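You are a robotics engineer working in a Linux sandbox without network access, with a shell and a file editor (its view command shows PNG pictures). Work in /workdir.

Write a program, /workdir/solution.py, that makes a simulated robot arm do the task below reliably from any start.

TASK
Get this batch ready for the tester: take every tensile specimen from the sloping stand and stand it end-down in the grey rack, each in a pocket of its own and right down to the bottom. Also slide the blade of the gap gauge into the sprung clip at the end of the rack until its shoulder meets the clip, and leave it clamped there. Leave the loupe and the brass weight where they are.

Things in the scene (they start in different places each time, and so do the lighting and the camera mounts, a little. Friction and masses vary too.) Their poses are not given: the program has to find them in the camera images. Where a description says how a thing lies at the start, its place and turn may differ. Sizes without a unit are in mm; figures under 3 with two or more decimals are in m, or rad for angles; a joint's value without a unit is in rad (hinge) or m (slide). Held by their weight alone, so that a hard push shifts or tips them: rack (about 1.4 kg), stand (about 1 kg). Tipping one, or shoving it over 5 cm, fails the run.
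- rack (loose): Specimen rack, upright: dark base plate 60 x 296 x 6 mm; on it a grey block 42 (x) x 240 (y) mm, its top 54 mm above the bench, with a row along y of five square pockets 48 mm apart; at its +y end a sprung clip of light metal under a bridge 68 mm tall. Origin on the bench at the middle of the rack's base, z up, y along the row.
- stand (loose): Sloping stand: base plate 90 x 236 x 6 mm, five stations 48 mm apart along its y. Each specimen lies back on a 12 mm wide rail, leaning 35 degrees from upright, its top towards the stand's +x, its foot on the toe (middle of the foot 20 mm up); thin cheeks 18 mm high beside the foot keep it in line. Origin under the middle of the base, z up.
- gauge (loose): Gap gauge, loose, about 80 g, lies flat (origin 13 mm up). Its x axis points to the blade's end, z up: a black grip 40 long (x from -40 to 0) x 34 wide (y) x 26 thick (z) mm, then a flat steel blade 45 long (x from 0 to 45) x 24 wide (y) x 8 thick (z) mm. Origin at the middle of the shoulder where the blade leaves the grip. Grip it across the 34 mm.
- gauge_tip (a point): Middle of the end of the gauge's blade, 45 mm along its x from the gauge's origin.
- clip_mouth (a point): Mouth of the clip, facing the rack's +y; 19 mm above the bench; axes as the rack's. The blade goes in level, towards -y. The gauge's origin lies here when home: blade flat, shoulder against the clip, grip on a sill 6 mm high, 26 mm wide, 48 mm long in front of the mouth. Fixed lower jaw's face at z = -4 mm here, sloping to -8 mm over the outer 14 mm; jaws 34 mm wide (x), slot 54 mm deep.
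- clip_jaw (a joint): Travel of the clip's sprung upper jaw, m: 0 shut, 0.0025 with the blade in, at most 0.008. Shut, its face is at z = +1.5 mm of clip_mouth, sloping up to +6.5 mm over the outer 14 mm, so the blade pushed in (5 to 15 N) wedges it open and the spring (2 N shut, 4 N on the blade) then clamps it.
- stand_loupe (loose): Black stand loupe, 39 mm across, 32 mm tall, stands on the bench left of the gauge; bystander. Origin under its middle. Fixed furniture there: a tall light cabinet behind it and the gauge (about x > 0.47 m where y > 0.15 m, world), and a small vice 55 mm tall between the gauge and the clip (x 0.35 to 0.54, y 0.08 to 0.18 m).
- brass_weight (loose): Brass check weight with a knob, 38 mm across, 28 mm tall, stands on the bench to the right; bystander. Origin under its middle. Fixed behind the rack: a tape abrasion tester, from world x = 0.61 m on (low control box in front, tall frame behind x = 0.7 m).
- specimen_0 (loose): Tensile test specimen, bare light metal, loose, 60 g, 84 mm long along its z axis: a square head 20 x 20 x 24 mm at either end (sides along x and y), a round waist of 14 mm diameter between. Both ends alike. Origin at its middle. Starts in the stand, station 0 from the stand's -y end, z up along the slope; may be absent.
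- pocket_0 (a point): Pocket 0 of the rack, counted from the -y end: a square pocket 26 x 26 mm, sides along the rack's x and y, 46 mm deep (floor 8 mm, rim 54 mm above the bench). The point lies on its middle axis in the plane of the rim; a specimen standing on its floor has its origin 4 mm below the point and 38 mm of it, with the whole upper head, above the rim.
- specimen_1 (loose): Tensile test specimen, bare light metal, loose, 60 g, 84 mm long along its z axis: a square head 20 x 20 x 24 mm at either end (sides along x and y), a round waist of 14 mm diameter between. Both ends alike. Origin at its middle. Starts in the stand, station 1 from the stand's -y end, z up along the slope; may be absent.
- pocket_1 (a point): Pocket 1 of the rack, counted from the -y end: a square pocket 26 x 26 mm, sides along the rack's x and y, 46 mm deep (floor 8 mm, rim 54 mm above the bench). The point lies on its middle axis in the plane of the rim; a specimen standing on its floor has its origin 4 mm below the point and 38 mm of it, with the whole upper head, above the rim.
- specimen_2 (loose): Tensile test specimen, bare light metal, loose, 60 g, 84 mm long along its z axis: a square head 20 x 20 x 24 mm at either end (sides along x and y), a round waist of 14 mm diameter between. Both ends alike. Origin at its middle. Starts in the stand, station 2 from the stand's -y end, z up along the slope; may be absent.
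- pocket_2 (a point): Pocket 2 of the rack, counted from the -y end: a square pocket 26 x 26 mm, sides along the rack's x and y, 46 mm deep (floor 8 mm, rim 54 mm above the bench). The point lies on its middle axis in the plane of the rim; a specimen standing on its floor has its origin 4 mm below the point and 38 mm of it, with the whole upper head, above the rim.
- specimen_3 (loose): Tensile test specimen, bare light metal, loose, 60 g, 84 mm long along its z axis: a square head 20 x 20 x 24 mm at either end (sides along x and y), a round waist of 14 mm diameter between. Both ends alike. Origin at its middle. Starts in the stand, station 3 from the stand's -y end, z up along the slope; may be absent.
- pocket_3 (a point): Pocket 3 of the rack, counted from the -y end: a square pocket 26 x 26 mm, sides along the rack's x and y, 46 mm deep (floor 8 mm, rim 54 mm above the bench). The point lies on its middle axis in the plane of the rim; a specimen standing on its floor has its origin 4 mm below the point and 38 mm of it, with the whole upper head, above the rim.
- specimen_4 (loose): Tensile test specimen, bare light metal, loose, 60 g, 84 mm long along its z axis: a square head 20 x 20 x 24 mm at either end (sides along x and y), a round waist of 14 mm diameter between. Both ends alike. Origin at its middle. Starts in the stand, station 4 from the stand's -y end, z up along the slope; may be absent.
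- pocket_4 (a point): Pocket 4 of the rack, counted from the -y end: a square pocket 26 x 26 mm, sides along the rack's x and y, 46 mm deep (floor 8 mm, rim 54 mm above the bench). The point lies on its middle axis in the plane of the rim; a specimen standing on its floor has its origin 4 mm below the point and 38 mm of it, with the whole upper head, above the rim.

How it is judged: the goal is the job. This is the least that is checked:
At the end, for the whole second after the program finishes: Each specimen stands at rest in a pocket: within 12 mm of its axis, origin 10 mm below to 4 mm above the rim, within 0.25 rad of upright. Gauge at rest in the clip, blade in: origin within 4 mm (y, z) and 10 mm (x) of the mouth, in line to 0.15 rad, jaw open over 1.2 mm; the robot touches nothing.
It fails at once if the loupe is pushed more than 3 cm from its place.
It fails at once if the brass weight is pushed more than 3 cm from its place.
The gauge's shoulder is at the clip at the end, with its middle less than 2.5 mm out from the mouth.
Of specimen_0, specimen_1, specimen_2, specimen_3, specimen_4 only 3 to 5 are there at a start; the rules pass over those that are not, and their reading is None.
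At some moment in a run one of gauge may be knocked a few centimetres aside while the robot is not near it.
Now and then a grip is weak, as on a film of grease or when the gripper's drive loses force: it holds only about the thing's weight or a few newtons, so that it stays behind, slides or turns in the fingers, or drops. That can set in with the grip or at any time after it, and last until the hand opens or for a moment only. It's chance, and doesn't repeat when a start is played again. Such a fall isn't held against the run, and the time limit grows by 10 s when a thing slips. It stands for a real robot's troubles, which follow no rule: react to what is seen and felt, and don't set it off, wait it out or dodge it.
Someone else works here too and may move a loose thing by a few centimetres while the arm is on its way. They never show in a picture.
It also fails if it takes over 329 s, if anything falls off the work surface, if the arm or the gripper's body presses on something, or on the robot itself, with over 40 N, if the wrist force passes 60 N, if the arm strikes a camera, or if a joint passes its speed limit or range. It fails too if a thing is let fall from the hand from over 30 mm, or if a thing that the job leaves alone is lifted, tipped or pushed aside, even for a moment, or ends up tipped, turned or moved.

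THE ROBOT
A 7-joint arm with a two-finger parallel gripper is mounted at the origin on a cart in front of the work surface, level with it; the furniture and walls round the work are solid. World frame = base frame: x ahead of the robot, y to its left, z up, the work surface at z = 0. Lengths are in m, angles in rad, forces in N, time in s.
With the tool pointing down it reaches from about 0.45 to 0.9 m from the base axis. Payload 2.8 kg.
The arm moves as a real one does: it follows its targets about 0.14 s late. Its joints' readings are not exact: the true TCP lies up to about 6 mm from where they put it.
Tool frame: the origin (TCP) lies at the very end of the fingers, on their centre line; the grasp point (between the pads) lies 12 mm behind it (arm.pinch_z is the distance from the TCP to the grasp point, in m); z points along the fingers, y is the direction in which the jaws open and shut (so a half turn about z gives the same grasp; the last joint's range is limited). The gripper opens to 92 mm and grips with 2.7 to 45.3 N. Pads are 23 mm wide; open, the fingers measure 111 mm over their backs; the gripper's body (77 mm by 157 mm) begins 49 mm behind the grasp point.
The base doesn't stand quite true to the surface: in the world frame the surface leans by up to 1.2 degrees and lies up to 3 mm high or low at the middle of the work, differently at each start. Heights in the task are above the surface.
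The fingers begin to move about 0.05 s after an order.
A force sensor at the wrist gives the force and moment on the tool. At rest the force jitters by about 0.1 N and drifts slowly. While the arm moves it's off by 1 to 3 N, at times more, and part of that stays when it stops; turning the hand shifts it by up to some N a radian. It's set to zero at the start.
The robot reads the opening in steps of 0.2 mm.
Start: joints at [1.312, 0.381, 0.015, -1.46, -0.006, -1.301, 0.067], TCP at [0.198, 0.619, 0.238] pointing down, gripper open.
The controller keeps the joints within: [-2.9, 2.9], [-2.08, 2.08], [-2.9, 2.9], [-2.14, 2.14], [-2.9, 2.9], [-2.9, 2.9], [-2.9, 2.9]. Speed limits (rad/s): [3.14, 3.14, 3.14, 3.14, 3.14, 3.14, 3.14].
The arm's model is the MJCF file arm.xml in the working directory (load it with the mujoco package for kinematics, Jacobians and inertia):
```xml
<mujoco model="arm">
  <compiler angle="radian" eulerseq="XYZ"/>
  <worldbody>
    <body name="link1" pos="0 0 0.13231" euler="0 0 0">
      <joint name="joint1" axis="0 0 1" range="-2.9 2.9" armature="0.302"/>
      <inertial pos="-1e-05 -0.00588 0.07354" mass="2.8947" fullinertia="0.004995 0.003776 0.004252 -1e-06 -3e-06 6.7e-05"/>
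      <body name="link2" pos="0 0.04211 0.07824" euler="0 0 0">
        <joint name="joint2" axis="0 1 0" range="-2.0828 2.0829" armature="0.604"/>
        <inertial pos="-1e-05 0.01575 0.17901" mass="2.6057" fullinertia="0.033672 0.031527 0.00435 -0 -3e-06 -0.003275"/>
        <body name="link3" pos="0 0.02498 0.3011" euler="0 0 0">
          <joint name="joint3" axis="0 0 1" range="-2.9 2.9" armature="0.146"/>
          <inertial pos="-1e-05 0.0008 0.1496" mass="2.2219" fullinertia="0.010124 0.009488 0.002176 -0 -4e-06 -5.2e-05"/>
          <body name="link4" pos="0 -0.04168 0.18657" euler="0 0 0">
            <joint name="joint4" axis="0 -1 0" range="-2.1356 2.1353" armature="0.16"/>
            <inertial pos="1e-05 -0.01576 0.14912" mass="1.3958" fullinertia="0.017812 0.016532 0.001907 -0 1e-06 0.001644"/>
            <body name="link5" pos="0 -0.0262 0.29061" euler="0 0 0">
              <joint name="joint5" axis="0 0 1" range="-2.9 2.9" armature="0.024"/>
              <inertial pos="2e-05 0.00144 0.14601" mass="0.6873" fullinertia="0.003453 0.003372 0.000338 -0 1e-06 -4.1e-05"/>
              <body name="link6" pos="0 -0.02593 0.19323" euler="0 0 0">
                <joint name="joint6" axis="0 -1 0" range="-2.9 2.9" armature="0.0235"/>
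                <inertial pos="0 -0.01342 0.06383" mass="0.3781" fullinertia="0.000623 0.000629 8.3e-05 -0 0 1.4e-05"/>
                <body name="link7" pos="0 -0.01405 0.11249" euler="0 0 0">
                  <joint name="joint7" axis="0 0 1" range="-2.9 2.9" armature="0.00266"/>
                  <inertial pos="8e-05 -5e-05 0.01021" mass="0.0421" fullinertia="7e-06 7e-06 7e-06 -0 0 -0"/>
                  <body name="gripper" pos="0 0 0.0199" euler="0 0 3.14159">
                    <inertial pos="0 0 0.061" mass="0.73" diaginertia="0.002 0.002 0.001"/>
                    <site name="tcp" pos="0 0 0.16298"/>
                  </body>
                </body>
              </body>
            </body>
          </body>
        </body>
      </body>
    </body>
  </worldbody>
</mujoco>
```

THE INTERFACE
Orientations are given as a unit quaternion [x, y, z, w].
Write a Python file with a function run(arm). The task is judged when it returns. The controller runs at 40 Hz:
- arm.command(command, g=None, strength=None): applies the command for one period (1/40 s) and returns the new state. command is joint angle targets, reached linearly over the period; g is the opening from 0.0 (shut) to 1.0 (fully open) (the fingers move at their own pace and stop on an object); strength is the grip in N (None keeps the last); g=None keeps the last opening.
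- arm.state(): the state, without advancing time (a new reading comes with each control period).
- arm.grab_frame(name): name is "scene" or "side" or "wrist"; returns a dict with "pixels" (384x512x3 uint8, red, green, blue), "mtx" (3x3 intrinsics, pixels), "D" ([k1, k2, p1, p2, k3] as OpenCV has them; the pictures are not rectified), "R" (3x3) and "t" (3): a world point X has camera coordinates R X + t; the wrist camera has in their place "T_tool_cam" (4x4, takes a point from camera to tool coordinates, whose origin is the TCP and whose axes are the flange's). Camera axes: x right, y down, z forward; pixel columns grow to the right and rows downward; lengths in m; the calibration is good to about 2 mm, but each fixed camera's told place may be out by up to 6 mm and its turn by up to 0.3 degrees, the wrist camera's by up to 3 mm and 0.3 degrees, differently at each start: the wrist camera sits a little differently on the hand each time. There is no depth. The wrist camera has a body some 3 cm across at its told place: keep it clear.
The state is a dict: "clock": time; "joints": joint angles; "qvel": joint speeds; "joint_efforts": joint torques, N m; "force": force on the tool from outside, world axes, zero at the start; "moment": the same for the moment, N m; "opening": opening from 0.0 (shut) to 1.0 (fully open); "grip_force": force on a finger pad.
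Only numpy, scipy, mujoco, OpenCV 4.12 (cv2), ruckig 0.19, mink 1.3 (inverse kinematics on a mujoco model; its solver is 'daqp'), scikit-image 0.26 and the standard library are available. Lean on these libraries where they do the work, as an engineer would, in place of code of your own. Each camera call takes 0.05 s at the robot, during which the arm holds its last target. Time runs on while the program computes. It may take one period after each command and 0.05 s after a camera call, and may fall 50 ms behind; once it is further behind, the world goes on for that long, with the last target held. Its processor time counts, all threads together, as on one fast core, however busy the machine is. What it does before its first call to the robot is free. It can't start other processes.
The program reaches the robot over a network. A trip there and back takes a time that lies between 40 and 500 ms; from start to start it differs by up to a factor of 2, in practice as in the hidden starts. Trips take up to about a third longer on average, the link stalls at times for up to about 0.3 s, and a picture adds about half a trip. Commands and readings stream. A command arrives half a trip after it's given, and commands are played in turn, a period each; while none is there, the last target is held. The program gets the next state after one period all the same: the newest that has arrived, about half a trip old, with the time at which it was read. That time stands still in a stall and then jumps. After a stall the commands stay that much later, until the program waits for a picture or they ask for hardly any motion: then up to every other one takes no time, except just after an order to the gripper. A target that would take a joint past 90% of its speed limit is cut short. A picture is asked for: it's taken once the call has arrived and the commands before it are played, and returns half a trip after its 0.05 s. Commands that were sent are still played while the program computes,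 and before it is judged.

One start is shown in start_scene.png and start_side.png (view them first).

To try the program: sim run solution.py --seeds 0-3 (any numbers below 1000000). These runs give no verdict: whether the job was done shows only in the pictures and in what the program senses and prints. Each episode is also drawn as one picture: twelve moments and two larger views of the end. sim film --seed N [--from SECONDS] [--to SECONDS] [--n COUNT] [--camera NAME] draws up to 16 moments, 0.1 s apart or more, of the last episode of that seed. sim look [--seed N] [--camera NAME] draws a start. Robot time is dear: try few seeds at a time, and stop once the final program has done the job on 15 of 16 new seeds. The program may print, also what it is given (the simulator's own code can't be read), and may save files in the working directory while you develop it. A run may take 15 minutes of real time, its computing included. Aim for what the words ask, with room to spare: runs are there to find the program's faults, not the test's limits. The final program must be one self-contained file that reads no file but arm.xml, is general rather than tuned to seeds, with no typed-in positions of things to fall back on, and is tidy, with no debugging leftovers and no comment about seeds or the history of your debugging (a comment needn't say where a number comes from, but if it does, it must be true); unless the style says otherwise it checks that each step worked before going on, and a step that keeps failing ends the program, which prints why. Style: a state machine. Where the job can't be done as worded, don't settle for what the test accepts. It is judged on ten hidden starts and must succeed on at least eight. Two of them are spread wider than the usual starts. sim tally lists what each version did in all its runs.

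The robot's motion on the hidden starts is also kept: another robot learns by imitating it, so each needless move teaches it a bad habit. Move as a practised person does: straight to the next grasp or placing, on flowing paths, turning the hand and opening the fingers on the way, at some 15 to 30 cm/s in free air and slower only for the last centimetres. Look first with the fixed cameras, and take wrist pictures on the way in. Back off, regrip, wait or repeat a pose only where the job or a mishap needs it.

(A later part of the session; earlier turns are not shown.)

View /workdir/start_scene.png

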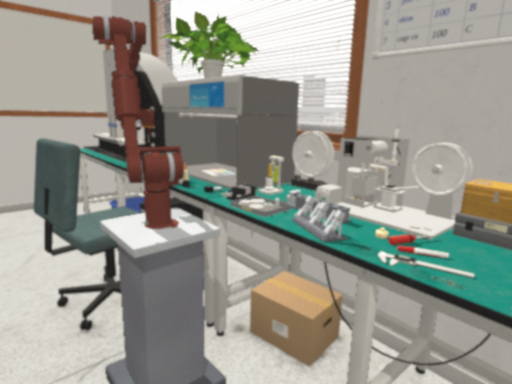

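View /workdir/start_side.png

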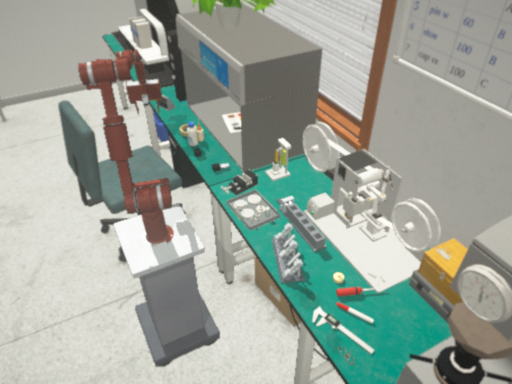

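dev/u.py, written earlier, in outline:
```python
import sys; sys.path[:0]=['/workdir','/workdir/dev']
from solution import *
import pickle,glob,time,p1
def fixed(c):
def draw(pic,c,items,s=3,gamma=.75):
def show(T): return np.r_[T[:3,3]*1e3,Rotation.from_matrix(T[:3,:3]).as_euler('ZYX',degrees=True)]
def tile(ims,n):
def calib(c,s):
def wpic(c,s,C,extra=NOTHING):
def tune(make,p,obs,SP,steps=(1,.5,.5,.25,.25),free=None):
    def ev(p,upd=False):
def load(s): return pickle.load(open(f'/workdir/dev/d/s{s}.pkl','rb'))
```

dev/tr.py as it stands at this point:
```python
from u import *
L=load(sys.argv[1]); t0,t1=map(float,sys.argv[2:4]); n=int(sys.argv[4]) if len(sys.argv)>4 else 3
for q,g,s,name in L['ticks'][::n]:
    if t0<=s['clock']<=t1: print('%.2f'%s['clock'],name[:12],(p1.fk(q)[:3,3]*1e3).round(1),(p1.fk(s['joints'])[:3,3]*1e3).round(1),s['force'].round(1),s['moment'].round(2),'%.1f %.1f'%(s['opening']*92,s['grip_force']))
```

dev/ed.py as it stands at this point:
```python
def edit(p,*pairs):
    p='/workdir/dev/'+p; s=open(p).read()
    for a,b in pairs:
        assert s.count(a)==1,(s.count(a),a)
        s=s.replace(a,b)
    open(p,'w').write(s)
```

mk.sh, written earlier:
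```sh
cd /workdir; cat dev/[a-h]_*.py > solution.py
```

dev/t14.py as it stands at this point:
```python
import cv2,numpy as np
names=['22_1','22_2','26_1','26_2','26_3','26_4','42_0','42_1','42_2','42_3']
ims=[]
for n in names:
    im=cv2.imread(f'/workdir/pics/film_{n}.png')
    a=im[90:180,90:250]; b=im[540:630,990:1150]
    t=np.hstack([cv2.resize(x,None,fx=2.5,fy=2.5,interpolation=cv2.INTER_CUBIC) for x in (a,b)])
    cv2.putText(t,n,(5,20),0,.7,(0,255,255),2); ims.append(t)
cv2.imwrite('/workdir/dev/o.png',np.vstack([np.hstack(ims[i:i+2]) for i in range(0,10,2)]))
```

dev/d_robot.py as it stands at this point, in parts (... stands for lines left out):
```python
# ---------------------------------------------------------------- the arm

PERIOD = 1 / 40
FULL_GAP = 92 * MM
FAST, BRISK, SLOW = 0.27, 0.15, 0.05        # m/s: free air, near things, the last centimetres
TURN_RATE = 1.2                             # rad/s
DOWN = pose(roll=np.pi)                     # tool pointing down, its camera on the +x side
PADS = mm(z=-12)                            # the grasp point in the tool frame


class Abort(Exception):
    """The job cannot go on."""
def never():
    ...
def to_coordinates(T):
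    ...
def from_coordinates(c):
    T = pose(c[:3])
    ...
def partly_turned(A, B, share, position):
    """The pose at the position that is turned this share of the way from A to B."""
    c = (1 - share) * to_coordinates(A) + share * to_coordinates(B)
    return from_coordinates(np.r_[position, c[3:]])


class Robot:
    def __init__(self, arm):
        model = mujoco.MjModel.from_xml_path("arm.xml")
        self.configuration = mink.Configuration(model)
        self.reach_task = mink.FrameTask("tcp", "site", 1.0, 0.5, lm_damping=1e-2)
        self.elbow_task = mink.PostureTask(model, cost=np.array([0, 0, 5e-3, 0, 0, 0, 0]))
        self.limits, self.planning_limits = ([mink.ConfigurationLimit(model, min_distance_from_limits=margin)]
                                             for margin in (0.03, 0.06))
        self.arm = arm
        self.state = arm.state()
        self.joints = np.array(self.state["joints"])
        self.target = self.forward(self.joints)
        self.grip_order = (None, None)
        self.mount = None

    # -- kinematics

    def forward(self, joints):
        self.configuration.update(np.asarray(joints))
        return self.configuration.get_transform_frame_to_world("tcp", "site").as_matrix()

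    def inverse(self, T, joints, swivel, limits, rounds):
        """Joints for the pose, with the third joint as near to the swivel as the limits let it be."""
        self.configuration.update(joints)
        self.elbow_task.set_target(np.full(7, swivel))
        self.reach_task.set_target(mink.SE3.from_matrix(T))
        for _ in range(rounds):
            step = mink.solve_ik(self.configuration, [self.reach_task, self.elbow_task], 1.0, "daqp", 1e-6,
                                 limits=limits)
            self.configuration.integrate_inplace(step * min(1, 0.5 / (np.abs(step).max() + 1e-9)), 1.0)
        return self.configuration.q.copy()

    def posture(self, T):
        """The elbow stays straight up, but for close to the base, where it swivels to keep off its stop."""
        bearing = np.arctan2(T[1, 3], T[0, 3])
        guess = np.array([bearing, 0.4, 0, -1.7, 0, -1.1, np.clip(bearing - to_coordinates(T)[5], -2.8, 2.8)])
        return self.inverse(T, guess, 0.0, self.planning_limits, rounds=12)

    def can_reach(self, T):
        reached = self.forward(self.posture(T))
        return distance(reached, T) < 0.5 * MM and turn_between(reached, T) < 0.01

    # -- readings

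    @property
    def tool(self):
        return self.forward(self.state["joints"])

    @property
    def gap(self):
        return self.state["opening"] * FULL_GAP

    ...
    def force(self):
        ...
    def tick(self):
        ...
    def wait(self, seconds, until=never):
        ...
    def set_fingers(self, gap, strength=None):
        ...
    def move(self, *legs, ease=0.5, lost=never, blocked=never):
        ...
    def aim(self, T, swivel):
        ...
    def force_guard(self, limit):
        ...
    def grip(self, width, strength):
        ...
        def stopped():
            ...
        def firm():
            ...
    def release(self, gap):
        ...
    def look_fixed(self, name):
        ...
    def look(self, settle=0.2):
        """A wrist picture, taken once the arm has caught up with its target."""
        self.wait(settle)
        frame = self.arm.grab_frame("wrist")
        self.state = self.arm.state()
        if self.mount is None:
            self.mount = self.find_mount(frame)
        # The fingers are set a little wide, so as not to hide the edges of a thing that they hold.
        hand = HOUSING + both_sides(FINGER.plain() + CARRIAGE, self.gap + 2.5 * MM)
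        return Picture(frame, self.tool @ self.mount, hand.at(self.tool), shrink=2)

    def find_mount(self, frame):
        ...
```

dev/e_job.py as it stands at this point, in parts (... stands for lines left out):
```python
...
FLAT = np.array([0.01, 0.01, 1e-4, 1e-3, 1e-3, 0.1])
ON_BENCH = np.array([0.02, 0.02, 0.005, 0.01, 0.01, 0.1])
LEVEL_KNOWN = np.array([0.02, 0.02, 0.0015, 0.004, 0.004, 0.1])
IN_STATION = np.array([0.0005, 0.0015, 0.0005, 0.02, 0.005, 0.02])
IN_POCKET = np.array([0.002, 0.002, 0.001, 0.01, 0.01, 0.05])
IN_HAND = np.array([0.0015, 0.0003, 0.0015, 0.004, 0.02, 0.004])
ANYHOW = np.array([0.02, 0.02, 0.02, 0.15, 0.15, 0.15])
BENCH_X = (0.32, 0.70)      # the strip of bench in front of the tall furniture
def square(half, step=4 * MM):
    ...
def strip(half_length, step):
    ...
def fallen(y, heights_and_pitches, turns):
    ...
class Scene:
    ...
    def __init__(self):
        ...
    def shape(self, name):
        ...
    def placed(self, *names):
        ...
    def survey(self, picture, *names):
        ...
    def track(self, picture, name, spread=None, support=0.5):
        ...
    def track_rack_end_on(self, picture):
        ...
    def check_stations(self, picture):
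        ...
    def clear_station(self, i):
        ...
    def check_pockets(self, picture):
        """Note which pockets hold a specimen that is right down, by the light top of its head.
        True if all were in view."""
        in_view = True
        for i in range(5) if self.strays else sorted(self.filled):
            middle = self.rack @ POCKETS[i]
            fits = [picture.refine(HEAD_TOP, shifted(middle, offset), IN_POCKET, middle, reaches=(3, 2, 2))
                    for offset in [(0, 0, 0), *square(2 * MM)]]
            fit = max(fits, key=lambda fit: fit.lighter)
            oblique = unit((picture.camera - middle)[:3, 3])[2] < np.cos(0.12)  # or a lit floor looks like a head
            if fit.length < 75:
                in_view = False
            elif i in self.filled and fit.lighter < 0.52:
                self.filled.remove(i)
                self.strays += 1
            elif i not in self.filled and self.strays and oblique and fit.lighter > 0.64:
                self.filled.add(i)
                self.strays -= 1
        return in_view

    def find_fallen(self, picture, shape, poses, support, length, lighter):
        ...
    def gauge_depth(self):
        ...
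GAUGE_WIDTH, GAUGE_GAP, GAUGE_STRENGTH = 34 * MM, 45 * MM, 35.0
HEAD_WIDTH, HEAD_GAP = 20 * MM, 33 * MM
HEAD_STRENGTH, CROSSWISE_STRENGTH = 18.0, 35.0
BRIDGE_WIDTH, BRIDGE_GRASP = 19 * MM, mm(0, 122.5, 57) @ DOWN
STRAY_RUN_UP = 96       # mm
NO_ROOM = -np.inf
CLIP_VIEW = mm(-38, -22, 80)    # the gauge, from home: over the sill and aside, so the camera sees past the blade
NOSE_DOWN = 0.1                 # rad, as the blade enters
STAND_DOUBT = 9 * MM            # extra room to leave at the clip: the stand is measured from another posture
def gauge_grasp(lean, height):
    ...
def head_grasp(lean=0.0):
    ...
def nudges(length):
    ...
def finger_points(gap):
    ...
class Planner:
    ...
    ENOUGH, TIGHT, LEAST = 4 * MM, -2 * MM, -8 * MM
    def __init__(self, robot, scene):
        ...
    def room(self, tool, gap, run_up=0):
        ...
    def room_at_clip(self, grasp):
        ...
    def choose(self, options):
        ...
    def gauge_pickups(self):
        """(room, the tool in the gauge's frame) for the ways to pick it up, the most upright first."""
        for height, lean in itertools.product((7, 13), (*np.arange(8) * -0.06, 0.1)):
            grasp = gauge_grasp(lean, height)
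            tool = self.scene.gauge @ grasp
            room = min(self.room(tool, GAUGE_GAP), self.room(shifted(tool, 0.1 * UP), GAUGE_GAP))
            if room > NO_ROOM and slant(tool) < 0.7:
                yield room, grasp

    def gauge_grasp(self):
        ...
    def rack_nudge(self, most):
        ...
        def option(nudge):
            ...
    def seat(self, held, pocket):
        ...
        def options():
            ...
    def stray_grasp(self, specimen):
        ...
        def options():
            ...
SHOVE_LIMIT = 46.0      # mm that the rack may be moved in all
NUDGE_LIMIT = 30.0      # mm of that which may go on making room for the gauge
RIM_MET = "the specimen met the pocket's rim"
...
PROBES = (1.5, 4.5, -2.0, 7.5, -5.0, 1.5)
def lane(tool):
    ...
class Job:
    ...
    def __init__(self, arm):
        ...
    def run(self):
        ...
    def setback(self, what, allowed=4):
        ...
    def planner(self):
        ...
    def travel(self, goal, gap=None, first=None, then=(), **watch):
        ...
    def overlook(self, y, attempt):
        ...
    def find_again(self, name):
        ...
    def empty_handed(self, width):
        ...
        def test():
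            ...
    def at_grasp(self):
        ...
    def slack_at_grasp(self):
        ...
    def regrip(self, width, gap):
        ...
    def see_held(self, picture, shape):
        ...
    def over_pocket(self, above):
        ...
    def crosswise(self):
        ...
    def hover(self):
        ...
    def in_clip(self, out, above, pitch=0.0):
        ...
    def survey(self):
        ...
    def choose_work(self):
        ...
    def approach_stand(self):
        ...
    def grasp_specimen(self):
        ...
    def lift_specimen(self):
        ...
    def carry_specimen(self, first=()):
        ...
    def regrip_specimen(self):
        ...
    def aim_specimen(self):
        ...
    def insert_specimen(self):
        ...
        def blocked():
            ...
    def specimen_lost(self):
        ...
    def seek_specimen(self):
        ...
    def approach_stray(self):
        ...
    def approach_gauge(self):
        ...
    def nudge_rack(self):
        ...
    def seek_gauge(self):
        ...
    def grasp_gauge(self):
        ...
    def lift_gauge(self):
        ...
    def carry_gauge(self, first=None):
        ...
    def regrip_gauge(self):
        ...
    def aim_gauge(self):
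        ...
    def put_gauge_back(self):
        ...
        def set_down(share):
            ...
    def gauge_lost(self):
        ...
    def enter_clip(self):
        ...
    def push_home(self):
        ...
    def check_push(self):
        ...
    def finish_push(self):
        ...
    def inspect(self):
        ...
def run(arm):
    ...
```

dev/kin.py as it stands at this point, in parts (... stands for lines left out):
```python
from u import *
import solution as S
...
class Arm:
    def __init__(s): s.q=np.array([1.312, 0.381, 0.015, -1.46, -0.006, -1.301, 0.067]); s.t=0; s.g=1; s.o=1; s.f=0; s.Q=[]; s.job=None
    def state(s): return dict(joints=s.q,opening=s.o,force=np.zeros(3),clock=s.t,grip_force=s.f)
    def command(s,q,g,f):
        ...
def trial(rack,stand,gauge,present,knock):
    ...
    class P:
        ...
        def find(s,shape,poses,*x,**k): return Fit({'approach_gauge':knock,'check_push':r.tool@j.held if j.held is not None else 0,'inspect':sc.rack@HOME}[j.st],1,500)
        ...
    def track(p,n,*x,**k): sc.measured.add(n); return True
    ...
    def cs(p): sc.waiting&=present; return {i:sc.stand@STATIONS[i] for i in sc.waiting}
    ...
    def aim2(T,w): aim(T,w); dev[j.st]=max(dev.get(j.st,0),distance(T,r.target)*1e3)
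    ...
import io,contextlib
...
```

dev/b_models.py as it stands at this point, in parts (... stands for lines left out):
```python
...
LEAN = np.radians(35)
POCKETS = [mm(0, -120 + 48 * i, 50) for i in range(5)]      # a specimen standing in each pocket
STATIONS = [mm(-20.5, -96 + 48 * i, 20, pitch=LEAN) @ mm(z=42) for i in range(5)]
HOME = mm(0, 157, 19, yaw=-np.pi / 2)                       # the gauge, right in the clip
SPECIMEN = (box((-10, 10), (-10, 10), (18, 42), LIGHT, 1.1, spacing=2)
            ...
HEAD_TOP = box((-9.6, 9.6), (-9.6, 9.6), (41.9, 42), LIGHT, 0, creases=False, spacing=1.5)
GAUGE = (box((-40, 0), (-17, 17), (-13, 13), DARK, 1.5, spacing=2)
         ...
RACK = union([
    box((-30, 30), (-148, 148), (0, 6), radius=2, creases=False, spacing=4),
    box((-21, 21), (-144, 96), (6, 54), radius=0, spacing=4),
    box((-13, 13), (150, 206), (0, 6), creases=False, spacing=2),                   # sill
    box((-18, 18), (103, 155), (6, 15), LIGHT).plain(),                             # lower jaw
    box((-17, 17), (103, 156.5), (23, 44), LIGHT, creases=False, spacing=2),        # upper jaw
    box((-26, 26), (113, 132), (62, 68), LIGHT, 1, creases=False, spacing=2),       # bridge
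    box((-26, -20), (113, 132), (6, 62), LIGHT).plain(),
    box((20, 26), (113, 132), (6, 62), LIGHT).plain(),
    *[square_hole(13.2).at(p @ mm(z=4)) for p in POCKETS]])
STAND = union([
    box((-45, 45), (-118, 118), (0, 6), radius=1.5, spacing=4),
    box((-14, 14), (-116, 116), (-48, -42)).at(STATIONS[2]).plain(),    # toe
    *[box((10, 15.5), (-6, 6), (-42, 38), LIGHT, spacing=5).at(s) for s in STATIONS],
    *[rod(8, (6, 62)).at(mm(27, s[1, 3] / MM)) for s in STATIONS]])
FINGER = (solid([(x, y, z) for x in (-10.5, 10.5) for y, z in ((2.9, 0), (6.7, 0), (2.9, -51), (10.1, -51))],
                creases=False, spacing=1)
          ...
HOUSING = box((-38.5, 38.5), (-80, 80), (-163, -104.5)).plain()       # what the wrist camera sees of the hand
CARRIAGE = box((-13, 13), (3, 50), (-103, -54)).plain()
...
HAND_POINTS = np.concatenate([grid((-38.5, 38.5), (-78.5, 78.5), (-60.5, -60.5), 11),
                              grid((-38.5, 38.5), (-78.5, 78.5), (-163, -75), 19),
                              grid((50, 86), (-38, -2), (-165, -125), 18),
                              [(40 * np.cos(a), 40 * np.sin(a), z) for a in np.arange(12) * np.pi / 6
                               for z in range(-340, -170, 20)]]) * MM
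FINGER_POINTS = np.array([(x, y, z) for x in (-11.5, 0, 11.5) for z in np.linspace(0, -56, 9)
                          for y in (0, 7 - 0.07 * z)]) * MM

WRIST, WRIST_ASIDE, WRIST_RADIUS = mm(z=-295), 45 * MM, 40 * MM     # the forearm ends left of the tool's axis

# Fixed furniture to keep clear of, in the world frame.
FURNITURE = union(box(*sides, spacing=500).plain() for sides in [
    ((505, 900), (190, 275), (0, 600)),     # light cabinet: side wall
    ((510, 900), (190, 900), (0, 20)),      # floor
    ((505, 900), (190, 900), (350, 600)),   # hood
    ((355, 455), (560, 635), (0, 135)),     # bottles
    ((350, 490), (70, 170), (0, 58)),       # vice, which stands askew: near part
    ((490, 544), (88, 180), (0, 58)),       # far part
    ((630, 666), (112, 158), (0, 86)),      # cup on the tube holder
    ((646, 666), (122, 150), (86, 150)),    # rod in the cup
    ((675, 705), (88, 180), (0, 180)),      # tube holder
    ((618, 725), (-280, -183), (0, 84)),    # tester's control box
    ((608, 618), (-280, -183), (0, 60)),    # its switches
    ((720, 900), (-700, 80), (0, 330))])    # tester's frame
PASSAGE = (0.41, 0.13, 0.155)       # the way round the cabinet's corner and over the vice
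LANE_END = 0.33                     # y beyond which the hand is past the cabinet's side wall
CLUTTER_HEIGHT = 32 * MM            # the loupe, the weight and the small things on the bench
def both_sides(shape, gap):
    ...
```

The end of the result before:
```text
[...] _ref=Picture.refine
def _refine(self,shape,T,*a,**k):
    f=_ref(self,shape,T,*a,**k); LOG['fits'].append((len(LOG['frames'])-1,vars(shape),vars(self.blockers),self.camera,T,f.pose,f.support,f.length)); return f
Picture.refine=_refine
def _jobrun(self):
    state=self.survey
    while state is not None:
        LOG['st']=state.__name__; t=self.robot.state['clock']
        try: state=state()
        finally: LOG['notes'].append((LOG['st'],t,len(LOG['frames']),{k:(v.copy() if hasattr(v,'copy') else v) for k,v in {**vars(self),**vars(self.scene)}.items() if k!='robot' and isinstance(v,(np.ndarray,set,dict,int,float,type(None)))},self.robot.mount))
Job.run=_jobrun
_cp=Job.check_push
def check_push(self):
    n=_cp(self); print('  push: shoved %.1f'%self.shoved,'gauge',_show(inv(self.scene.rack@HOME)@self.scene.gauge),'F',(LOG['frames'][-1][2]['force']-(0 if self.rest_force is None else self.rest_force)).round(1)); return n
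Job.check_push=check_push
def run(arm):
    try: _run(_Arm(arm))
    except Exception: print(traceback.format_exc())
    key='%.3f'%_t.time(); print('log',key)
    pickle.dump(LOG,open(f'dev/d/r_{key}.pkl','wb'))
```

```bash
cd /workdir && cat > dev/t29.py <<'E'
from u import *
R=[]
for f in sorted(glob.glob('dev/d/s*.pkl')):
    s=int(f.split('/s')[-1][:-4])
    try: L=load(s)
    except: continue
    T=L['ticks']; cl=np.array([t[2]['clock'] for t in T])
    for k,(n,c,st,name) in enumerate(L['frames']):
        if n!='wrist' or name=='check_push': continue
        i=np.searchsorted(cl,st['clock'],'right')-1
        if i+6>=len(T): continue
        P=lambda q:p1.fk(q)[:3,3]*1e3
        p=P(st['joints']); v=np.linalg.norm(P(st['joints']+st['qvel']*.01)-p)*100
        R.append((np.linalg.norm(p-P(T[i][0])),v,st['clock']-cl[i],cl[i+1]-st['clock'],np.linalg.norm(p-P(T[i+1][2]['joints'])),np.linalg.norm(p-P(T[i+4][2]['joints'])),s,k,name))
A=np.array([r[:6] for r in R]); print(len(A)); print(np.percentile(A,[10,50,90,99,100],axis=0))
for col in (0,1,4):
    print(col)
    for j in np.argsort(-A[:,col])[:6]: print(A[j],R[j][6:])
E
python dev/t29.py
```

```text
410
[[ 0.34  1.51  0.21  0.03  0.1   0.19]
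 [ 0.85  4.07  0.27  0.16  0.34  0.47]
 [ 2.11 16.06  0.33  0.9   1.4   1.58]
 [ 3.44 27.03  0.47  2.5   3.4   3.4 ]
 [ 4.15 40.81  0.59  2.82  3.59  3.59]]
0
[ 4.15 14.52  0.34  0.16  1.33  1.76] (300, 13, 'aim_gauge')
[ 3.71 16.52  0.29  2.4   3.58  3.59] (804, 5, 'seek_specimen')
[ 3.5  12.02  0.27  0.02  0.28  1.16] (804, 6, 'approach_stray')
[ 3.48 10.5   0.36  2.27  3.4   3.4 ] (4, 10, 'seek_specimen')
[ 3.48 10.5   0.36  2.27  3.4   3.4 ] (814, 10, 'seek_specimen')
[ 3.09 21.53  0.32  1.66  3.59  3.59] (814, 2, 'seek_specimen')
1
[ 2.04 40.81  0.25  0.16  1.16  1.34] (900, 22, 'approach_gauge')
[ 2.38 28.51  0.26  2.51  2.47  2.47] (816, 2, 'seek_specimen')
[ 2.38 28.51  0.26  2.51  2.47  2.47] (6, 2, 'seek_specimen')
[ 2.23 28.46  0.21  1.34  2.64  2.52] (901, 8, 'seek_specimen')
[ 1.02 27.03  0.22  0.18  0.47  0.46] (805, 10, 'aim_specimen')
[ 2.44 26.99  0.27  0.22  1.12  1.54] (2, 1, 'approach_stand')
4
[ 3.09 21.53  0.32  1.66  3.59  3.59] (4, 2, 'seek_specimen')
[ 3.09 21.53  0.32  1.66  3.59  3.59] (814, 2, 'seek_specimen')
[ 3.71 16.52  0.29  2.4   3.58  3.59] (804, 5, 'seek_specimen')
[2.64 3.22 0.22 1.14 3.5  3.5 ] (901, 19, 'seek_specimen')
[ 3.48 10.5   0.36  2.27  3.4   3.4 ] (814, 10, 'seek_specimen')
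[ 3.48 10.5   0.36  2.27  3.4   3.4 ] (4, 10, 'seek_specimen')
```

```bash
cd /workdir && cat > dev/t30.py <<'E'
from u import *
rng=np.random.default_rng(0)
class R: pass
for s in (410,408):
  for k,c,st,b,a,C in views(s,'aim_specimen'):
    out=[]
    for t in range(25):
        c2=dict(c,pixels=(c['pixels']+rng.normal(0,2,c['pixels'].shape)).clip(0,255).astype('u1'))
        pic=wpic(c2,st,C); j=Job.__new__(Job); j.robot=R(); j.robot.tool=p1.fk(st['joints'])
        j.held=b['held']@mm(*rng.normal(0,[.5,.2,.7]),pitch=rng.normal(0,.005)); j.see_held(pic,SPECIMEN)
        pic.blockers+=SPECIMEN.at(j.robot.tool@j.held)
        sc=Scene(); sc.rack=b['rack']@mm(*rng.normal(0,[1,1,.4])); sc.filled=b['filled']; sc.measured={'rack'} if k>2 else set(); sc.track(pic,'rack')
        out.append(np.r_[apply(inv(sc.rack@POCKETS[a['pocket']])@j.robot.tool@j.held,[(0,0,-42)])[0]*1e3,show(j.held)[:3]])
    out=np.array(out); m=np.median(out,0); print(s,k,m,'max dev',np.abs(out-m).max(0),'v',np.linalg.norm(p1.fk(st['joints']+st['qvel']*.01)[:3,3]-p1.fk(st['joints'])[:3,3])*1e5)
E
python dev/t30.py; python dev/tr.py 410 24.6 27.6 2
```

```text
410 2 [  -373.88     15.31 -41904.93     -1.38     -0.03     18.78] max dev [104.24  28.95   1.31   0.21   0.13   0.45] v 2.1143070308877263
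410 4 [  -276.13   -304.6  -41902.69     -1.37     -0.01     18.98] max dev [139.57  48.19   2.04   0.49   0.16   1.07] v 1.3059067519583882
410 6 [     3.69   -178.16 -41903.3      -0.89     -0.14     18.57] max dev [103.4   30.59   0.77   0.38   0.16   0.85] v 2.5417103062082917
408 2 [  -577.48     48.29 -41897.83     -0.96     -0.05     18.35] max dev [577.2  362.29   6.94   0.51   0.24   1.13] v 2.5874540785763487
408 4 [   -51.99   -115.06 -41904.96     -0.24     -0.04     18.36] max dev [137.07  43.9    1.24   0.37   0.17   0.8 ] v 1.7050011160255867
408 6 [    -6.68    -38.2  -41904.54     -0.28     -0.13     18.26] max dev [165.32  44.51   1.46   0.41   0.19   0.86] v 1.688251064661265
24.60 lift_specime [ 510.9 -371.7  164.2] [ 455.9 -433.8  161.9] [-1.3  0.9  0.9] [-0.06 -0.26  0.01] 20.0 18.0
24.63 lift_specime [ 520.  -361.8  164.6] [ 461.9 -427.5  162.8] [-1.4  0.1  0.8] [-0.05 -0.24  0.01] 20.0 18.0
24.70 lift_specime [ 528.8 -352.2  165. ] [ 474.3 -414.1  164. ] [-1.   0.4 -0.8] [-0.06 -0.21  0.  ] 20.0 18.0
24.75 lift_specime [ 536.7 -343.5  165.4] [ 483.9 -403.6  164.7] [-0.8  1.2 -1.3] [-0.05 -0.19  0.01] 20.0 18.0
24.78 lift_specime [ 543.4 -336.3  165.7] [ 490.5 -396.4  165.1] [-1.  -0.7 -2.2] [-0.05 -0.17  0.  ] 20.0 18.0
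24.85 lift_specime [ 548.3 -330.8  165.9] [ 503.1 -382.6  165.8] [-0.3  0.3 -0.9] [-0.05 -0.14  0.01] 20.0 18.0
24.88 lift_specime [ 551.5 -327.4  166.1] [ 507.5 -377.7  166. ] [-0.8 -0.3  1. ] [-0.05 -0.11  0.01] 20.0 18.0
24.96 lift_specime [ 553.2 -325.5  166.1] [ 522.4 -361.3  166.9] [-1.3 -0.6 -0.6] [-0.01 -0.09  0.01] 20.0 18.0
25.01 lift_specime [ 553.8 -324.9  166.2] [ 530.8 -352.   167.5] [-2.2  1.  -0.1] [ 0.   -0.06  0.  ] 20.0 18.0
25.05 lift_specime [ 553.9 -324.7  166.2] [ 537. -345.  168.] [-1.4  0.7 -0.1] [ 0.01 -0.05  0.  ] 20.0 18.0
25.11 aim_specimen [ 553.9 -324.7  166.2] [ 544.3 -336.8  168.6] [-1.5  0.4  0.4] [ 0.04 -0.02 -0.  ] 20.0 18.0
25.16 aim_specimen [ 553.9 -324.7  166.2] [ 548.8 -331.6  168.9] [-0.6  1.   0.3] [ 0.03 -0.01 -0.  ] 20.0 18.0
25.20 aim_specimen [ 553.9 -324.7  166.2] [ 551.5 -328.6  169.1] [-0.8 -0.1 -0.4] [0.02 0.01 0.01] 20.0 18.0
25.23 aim_specimen [ 553.9 -324.7  166.2] [ 553.  -327.   169.1] [-0.3  0.3 -0.8] [ 0.03 -0.    0.01] 20.0 18.0
25.73 insert_speci [ 553.9 -324.7  166.2] [ 554.2 -324.4  166.5] [-0.7  0.1 -0.3] [-0.01  0.03 -0.  ] 20.0 18.0
25.77 insert_speci [ 553.9 -324.7  166. ] [ 554.2 -324.4  166.5] [-0.6  0.1 -0.2] [-0.02  0.04 -0.  ] 20.0 18.0
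25.84 insert_speci [ 554.  -324.8  165.3] [ 554.1 -324.5  166.4] [-0.7  0.2 -0.4] [-0.01  0.02  0.01] 20.0 18.0
25.89 insert_speci [ 554.1 -324.9  163.7] [ 554.  -324.6  166.4] [-0.7  0.2 -0.1] [-0.02  0.03  0.01] 20.0 18.0
25.94 insert_speci [ 554.2 -325.1  160.7] [ 553.9 -324.7  166.4] [-0.6 -0.1 -0.1] [-0.02  0.04  0.01] 20.0 18.0
25.98 insert_speci [ 554.4 -325.3  156.2] [ 553.9 -324.8  166.4] [-0.6  0.2 -0.2] [-0.02  0.03  0.01] 20.0 18.0
26.03 insert_speci [ 554.6 -325.4  150.5] [ 553.9 -324.8  166.3] [-0.9  0.  -0.2] [-0.01  0.03 -0.  ] 20.0 18.0
26.09 insert_speci [ 554.7 -325.5  144. ] [ 554.  -325.   166.1] [-0.9  0.1 -0.2] [-0.01  0.04 -0.  ] 20.0 18.0
26.13 insert_speci [ 554.8 -325.6  137.5] [ 554.  -325.1  165.8] [-0.9 -0.2  0.5] [-0.01  0.04 -0.  ] 20.0 18.0
26.19 insert_speci [ 554.8 -325.6  131.6] [ 554.2 -325.3  163.8] [-0.6 -0.3 -0.1] [-0.01  0.04 -0.  ] 20.0 18.0
26.24 insert_speci [ 554.9 -325.6  126.7] [ 554.3 -325.5  160.3] [-0.8  0.3  0.2] [-0.03  0.03  0.01] 20.0 18.0
26.28 insert_speci [ 554.9 -325.6  122.6] [ 554.4 -325.6  156.2] [-0.2  1.  -0.2] [-0.01  0.04 -0.01] 20.0 18.0
26.32 insert_speci [ 554.9 -325.6  119.3] [ 554.5 -325.7  152.3] [-0.9  0.8 -0.3] [-0.02  0.03 -0.  ] 20.0 18.0
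26.39 insert_speci [ 555.  -325.6  116.3] [ 554.6 -325.7  142.7] [-0.3  0.3 -0.9] [-0.02  0.03 -0.  ] 20.0 18.0
26.44 insert_speci [ 555.  -325.6  113.5] [ 554.7 -325.7  136.4] [-0.9  1.  -0.6] [-0.02  0.03  0.01] 20.0 18.0
26.49 insert_speci [ 555.  -325.6  110.8] [ 554.7 -325.6  130.8] [-0.8  0.6 -0.6] [-0.03  0.03  0.  ] 20.0 18.0
26.53 insert_speci [ 555.  -325.6  108. ] [ 554.7 -325.5  126.8] [-0.9  0.8 -0.7] [-0.02  0.03  0.  ] 20.0 18.0
26.58 insert_speci [ 555.  -325.6  105.3] [ 554.7 -325.6  122.9] [-0.9 -0.  -0.7] [-0.02  0.02  0.02] 20.0 18.0
26.62 insert_speci [ 555.1 -325.6  102.5] [ 554.8 -325.6  120.1] [-0.6 -0.5 -1. ] [-0.02  0.03  0.01] 20.0 18.0
26.69 insert_speci [ 555.1 -325.6   99.6] [ 554.9 -325.7  116.1] [-0.9 -0.6 -0.8] [-0.03  0.03  0.01] 20.0 18.0
26.73 insert_speci [ 555.1 -325.6   96.6] [ 555.  -325.7  113.8] [-1.   0.3 -0.6] [-0.    0.04 -0.  ] 20.0 18.0
26.77 insert_speci [ 555.1 -325.6   93.3] [ 555.  -325.7  111.5] [-1.2  0.4 -0.3] [-0.01  0.03  0.  ] 20.0 18.0
26.82 insert_speci [ 555.1 -325.6   89.8] [ 555.  -325.7  109.2] [-1.  -0.1 -1.2] [-0.03  0.03  0.02] 20.0 18.0
26.89 insert_speci [ 555.2 -325.6   86.1] [ 555.1 -325.7  105. ] [-0.9 -0.1 -0.9] [-0.01  0.03  0.01] 20.0 18.0
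26.94 insert_speci [ 555.2 -325.6   82.4] [ 555.1 -325.7  102.2] [-0.2  0.2 -0.6] [-0.02  0.04  0.02] 20.0 18.0
26.98 insert_speci [ 555.2 -325.6   78.9] [ 555.1 -325.8   99.7] [-0.3 -0.4 -0.7] [-0.02  0.03  0.01] 20.0 18.0
27.03 insert_speci [ 555.3 -325.6   75.9] [ 555.1 -325.8   96.7] [-0.2 -0.2 -0.9] [-0.01  0.04  0.01] 20.0 18.0
27.09 insert_speci [ 555.3 -325.5   73.7] [ 555.1 -325.8   92.8] [-0.3 -0.1  0.2] [-0.02  0.03  0.01] 20.0 18.0
27.13 insert_speci [ 555.3 -325.5   72.2] [ 555.1 -325.8   89.9] [-0.2 -0.  -0.3] [-0.01  0.03  0.01] 20.0 18.0
27.19 insert_speci [ 555.3 -325.5   71.5] [ 555.1 -325.8   85.6] [-1.2 -0.3  0. ] [-0.03  0.03 -0.  ] 20.0 18.0
27.23 insert_speci [ 555.3 -325.5   71.2] [ 555.1 -325.7   83.2] [-0.7 -0.2 -0.1] [-0.01  0.04  0.01] 20.0 18.0
27.29 insert_speci [ 555.3 -325.5   71.1] [ 555.  -325.7   78.7] [-0.9  0.5 -0.6] [0.   0.03 0.01] 20.0 18.0
27.33 insert_speci [ 555.3 -325.5   71.1] [ 555.  -325.7   76.4] [-0.8  0.1 -0.2] [-0.01  0.03  0.  ] 20.0 18.0
27.38 insert_speci [ 555.3 -325.5   71.1] [ 555.  -325.7   74.2] [-0.9  0.  -0.7] [-0.02  0.04  0.01] 20.0 18.0
27.43 insert_speci [ 555.3 -325.5   71.1] [ 555.  -325.7   72.9] [-0.7 -0.1 -0.5] [-0.02  0.03  0.  ] 20.0 18.0
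27.48 insert_speci [ 555.3 -325.5   71.1] [ 555.1 -325.7   71.9] [-1.  -0.4 -0.5] [-0.01  0.03  0.01] 20.0 18.0
27.54 insert_speci [ 555.3 -325.5   71.1] [ 555.1 -325.8   71.5] [-0.9 -0.   0. ] [-0.02  0.04  0.01] 21.0 0.0
27.58 insert_speci [ 555.3 -325.5   71.1] [ 555.3 -325.8   71.5] [-0.7 -0.1  0.2] [-0.02  0.02 -0.  ] 26.7 0.0
```

```bash
cd /workdir && sed -i 's/\[(0,0,-42)\]/[(0,0,-.042)]/; s/range(25)/range(60)/' dev/t30.py && python dev/t30.py; sim film --seed 410 --from 1 --to 2 --n 1 >/dev/null; python - <<'E'
import cv2
im=cv2.imread('/workdir/pics/part_9_410.png')
import numpy as np
t=lambda r,c:cv2.resize(im[r*225+70:r*225+190,c*300+90:c*300+230],None,fx=3,fy=3,interpolation=cv2.INTER_CUBIC)
o=np.vstack([np.hstack([t(2,0),t(2,1),t(2,2),t(2,3)]),np.hstack([t(3,0),t(3,1),t(3,2),t(3,3)])])
cv2.imwrite('/workdir/dev/o.png',(255*(o/255)**.7).astype('u1'))
E
```

View /workdir/dev/o.png

```text
410 2 [ 7.74  9.51 51.3  -1.36 -0.04 18.74] max dev [0.2  0.15 0.62 0.27 0.17 0.61] v 2.1143070308877263
410 4 [-1.24  0.54 53.27 -1.4  -0.01 19.02] max dev [0.64 0.35 2.07 0.93 0.39 2.03] v 1.3059067519583882
410 6 [-0.32  0.83 54.34 -0.91 -0.13 18.61] max dev [0.28 0.19 0.96 0.46 0.21 0.98] v 2.5417103062082917
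408 2 [-31.17  15.09  56.43  -1.04  -0.    18.52] max dev [1.7  1.27 5.58 0.39 0.18 0.89] v 2.5874540785763487
408 4 [-0.25  0.57 52.88 -0.23 -0.06 18.34] max dev [0.2  0.19 0.78 0.34 0.19 0.75] v 1.7050011160255867
408 6 [ 0.13  0.97 53.57 -0.31 -0.12 18.33] max dev [0.59 0.36 1.7  0.33 0.18 0.69] v 1.688251064661265
```

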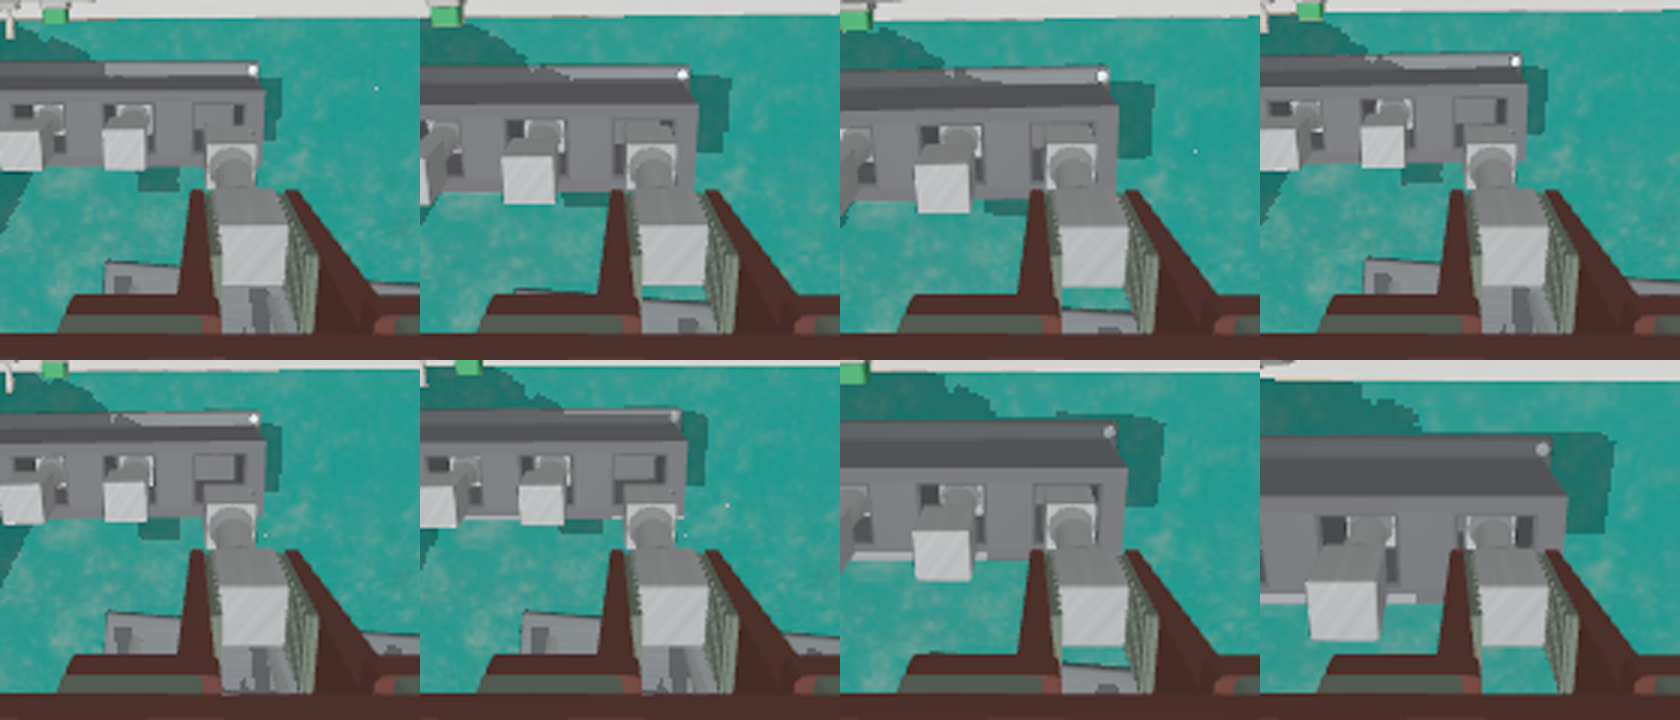

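```bash
cd /workdir && python - <<'E'
import sys; sys.path.insert(0,'dev')
from ed import edit
edit('d_robot.py',
('''        frame = self.arm.grab_frame("wrist")
        self.state = self.arm.state()
''','''        for _ in range(3):      # while the arm moves, the picture and the joints' reading do not go together
            frame = self.arm.grab_frame("wrist")
            self.state = self.arm.state()
            if self.speed < STILL:
                break
'''),
('''TURN_RATE = 1.2 ''','''STILL = 0.02                                # m/s
TURN_RATE = 1.2 '''),
('''    @property
    def gap(self):''','''    @property
    def speed(self):
        return distance(self.tool, self.forward(self.state["joints"] + PERIOD * np.array(self.state["qvel"]))) / PERIOD

    @property
    def gap(self):'''))
edit('e_job.py',("elif i in self.filled and fit.lighter < 0.52:","elif i in self.filled and (fit.support < 0.58 or fit.lighter < 0.35):"))
E
sh dev/mk.sh; sed -i 's/return dict(joints=s.q,/return dict(qvel=np.zeros(7),joints=s.q,/' dev/kin.py
python - <<'E'
import sys; sys.path.insert(0,'/workdir/dev')
from u import *
L=load(407); print([(k,f[3]) for k,f in enumerate(L['frames'])][-5:])
ims=[]
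for k in (len(L['frames'])-3,len(L['frames'])-1):
    c=L['frames'][k][1]; cam=[f for f in L['fits'] if f[0]==k][0][3]; pic=Picture(c,cam)
    for z in (0,30,55):
        xs,ys=np.meshgrid(np.arange(260,30,-.4),np.arange(570,310,-.4))
        P=np.stack([ys,xs,xs*0+z],-1)*1e-3; px=pic.project(apply(inv(cam),P.reshape(-1,3))).reshape(*xs.shape,2)
        im=cv2.remap((255*(cv2.undistort(c['pixels'],c['mtx'],c['D'])[...,::-1]/255)**.6).astype('u1'),np.float32(px),None,cv2.INTER_CUBIC)
        for y in range(40,260,20): u=int((260-y)/.4); cv2.line(im,(u,0),(u,999),(0,0,255),1); cv2.putText(im,str(y),(u,12),0,.4,(255,255,255))
        for x in range(320,570,20): v=int((570-x)/.4); cv2.line(im,(0,v),(999,v),(0,0,255),1); cv2.putText(im,str(x),(0,v),0,.4,(255,255,255))
        ims.append(im)
    print(show(cam))
cv2.imwrite('/workdir/dev/o.png',tile(ims,3))
E
```

View /workdir/dev/o.png

```text
[(9, 'approach_stand'), (10, 'aim_specimen'), (11, 'approach_gauge'), (12, 'seek_gauge'), (13, 'seek_gauge')]
[417.04 269.57 251.67 -74.59   0.12 164.99]
[475.34 205.78 393.37 -90.11   0.07 164.96]
```

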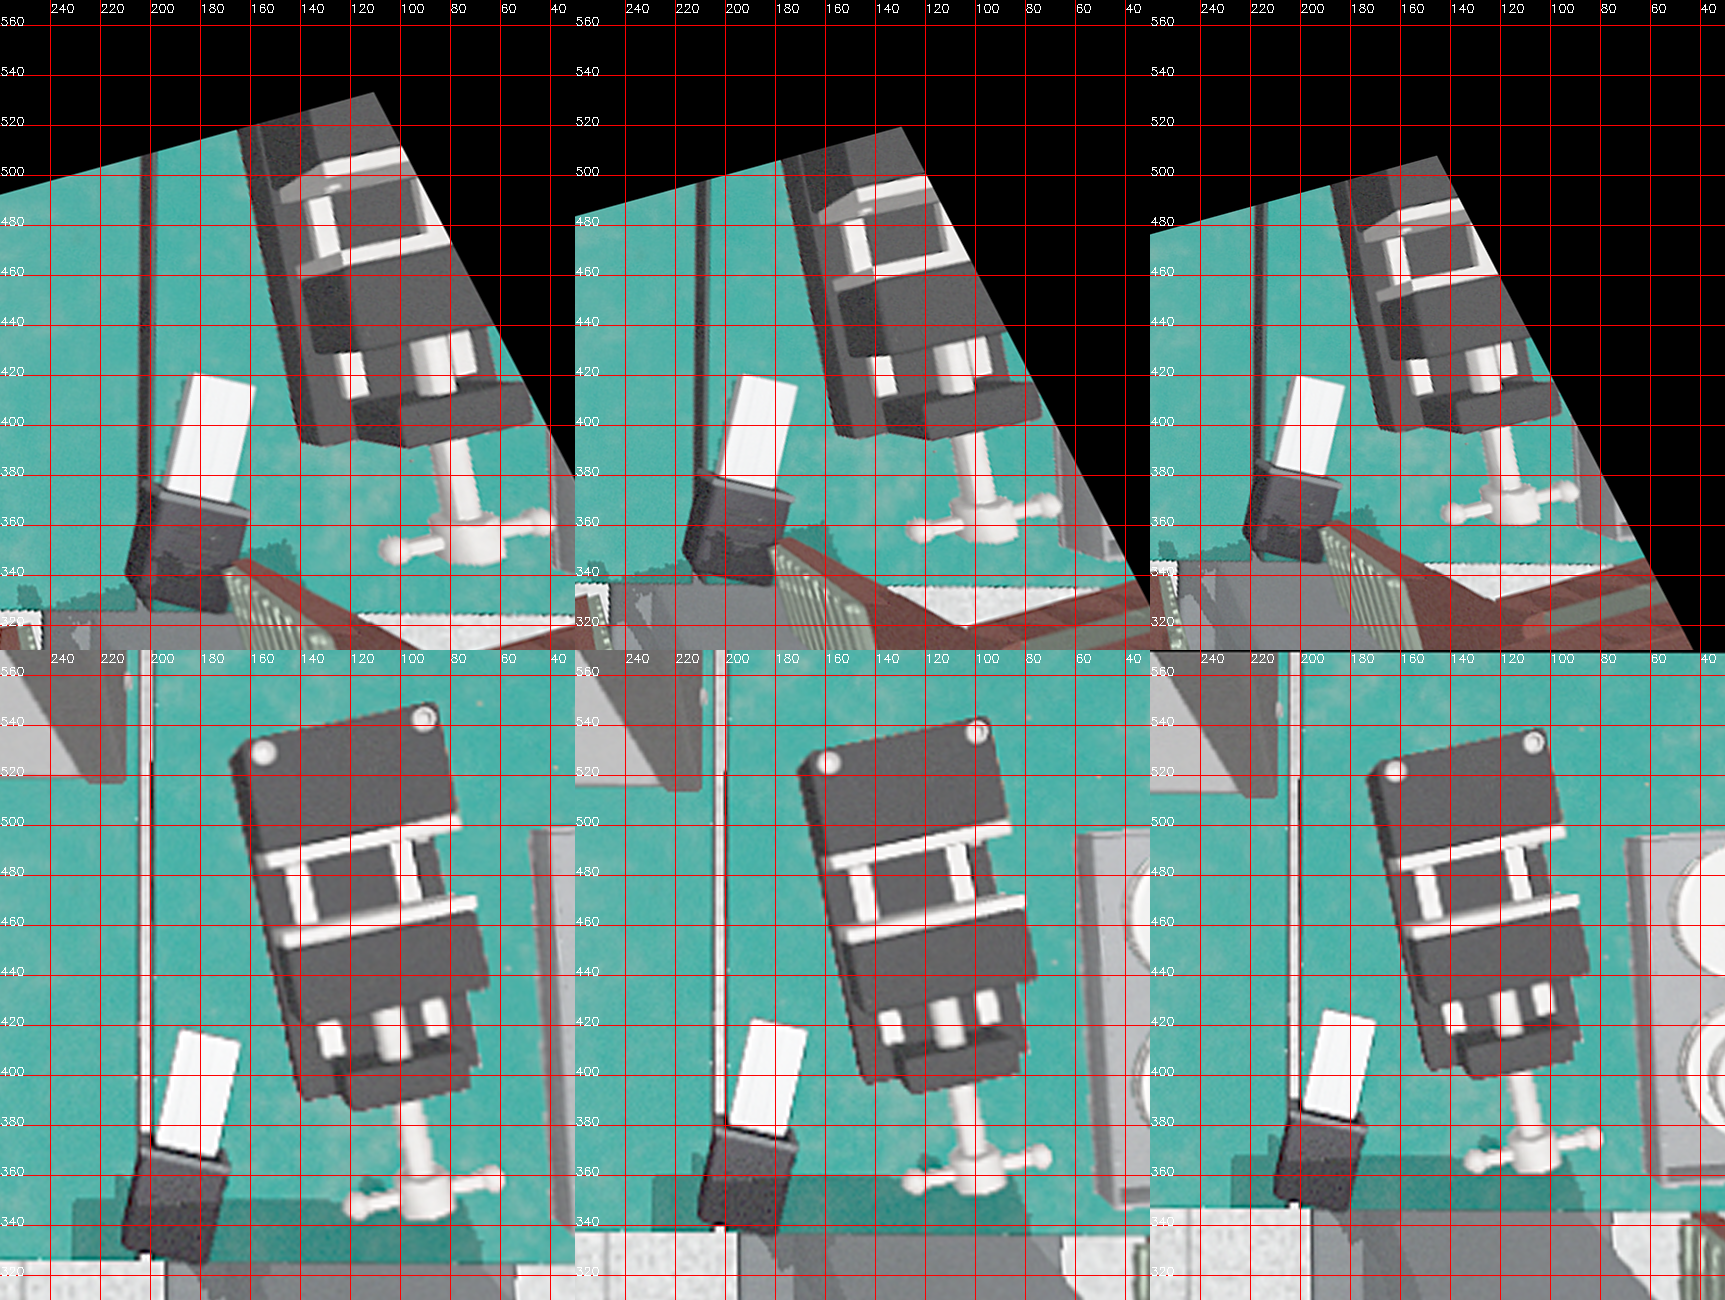

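```bash
cd /workdir && python - <<'E'
import sys; sys.path.insert(0,'dev')
from ed import edit
edit('b_models.py',
('''    ((350, 490), (70, 170), (0, 58)),       # vice, which stands askew: near part
    ((490, 544), (88, 180), (0, 58)),       # far part
''',''),
('''FURNITURE = union(box(*sides, spacing=500).plain() for sides in [''','''VICE = box((-96, 96), (-42, 42), (0, 58), spacing=500).plain().at(mm(444, 116, yaw=0.2))
FURNITURE = VICE + union(box(*sides, spacing=500).plain() for sides in ['''))
edit('e_job.py',("(*np.arange(8) * -0.06, 0.1))","(*np.arange(8) * -0.06, 0.06, 0.12, 0.18))"))
E
sh dev/mk.sh
cat > dev/t31.py <<'E'
from u import *
class A:
    def state(s): return dict(joints=[1.312, 0.381, 0.015, -1.46, -0.006, -1.301, 0.067])
r=Robot(A()); r.mount=load(9)['notes'][-1][4]; sc=Scene(); sc.rack=mm(550,-250); sc.stand=mm(415,-380); sc.filled=set(range(5)); sc.waiting=set()
P=Planner(r,sc)
yaw=np.radians(float(sys.argv[1])); print('yaw',sys.argv[1])
for x in range(490,335,-15):
    row=''
    for y in range(460,145,-15):
        sc.gauge=mm(x,y,13,yaw=yaw); pts=np.concatenate([apply(sc.gauge,c) for c in GAUGE.corners])
        if FURNITURE.clearance(pts).min()<-.005: row+=' '; continue
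        room,g=P.gauge_grasp()
        row+= ('.' if room>-.002 else 'o') if g is not None else 'p' if any(True for _ in P.gauge_pickups()) else 'X'
    print(x,row)
E
for y in -60 -30 0 30 60; do python dev/t31.py $y > /tmp/m$y.txt & done; wait; paste /tmp/m-60.txt /tmp/m-30.txt /tmp/m0.txt /tmp/m30.txt /tmp/m60.txt
```

```text
yaw -60	yaw -30	yaw 0	yaw 30	yaw 60
490                 X    	490                  X   	490                      	490                      	490                      
475 .............XXXX    	475                  .   	475                      	475                      	475 .......oXXXXXXXXoo   
460 ...............oXX   	460 ..................   	460 ...................  	460 ..................X  	460 ........oXXXXXXX.o   
445 ................oo   	445 ..................   	445 ...................  	445 ..................X  	445 ..........oooooo..   
430 ..................   	430 ..................   	430 ...................X 	430 ..................o  	430 ..................   
415 ..................   	415 ...................  	415 ...................o 	415 ..................o  	415 ..................o  
400 ..................   	400 ...................  	400 ...................o 	400 ...................X 	400 ..................o  
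385 ...................  	385 ...................  	385 ...................o 	385 ...................X 	385 ...................  
370 ...................  	370 ...................  	370 ....................X	370 ...................XX	370 ...................  
355 ...................  	355 ...................  	355 ....................o	355 ...................oX	355 ................... X
340 ..................X  	340 ..................XX 	340 ...................XX	340 ...................XX	340 ...................XX
```

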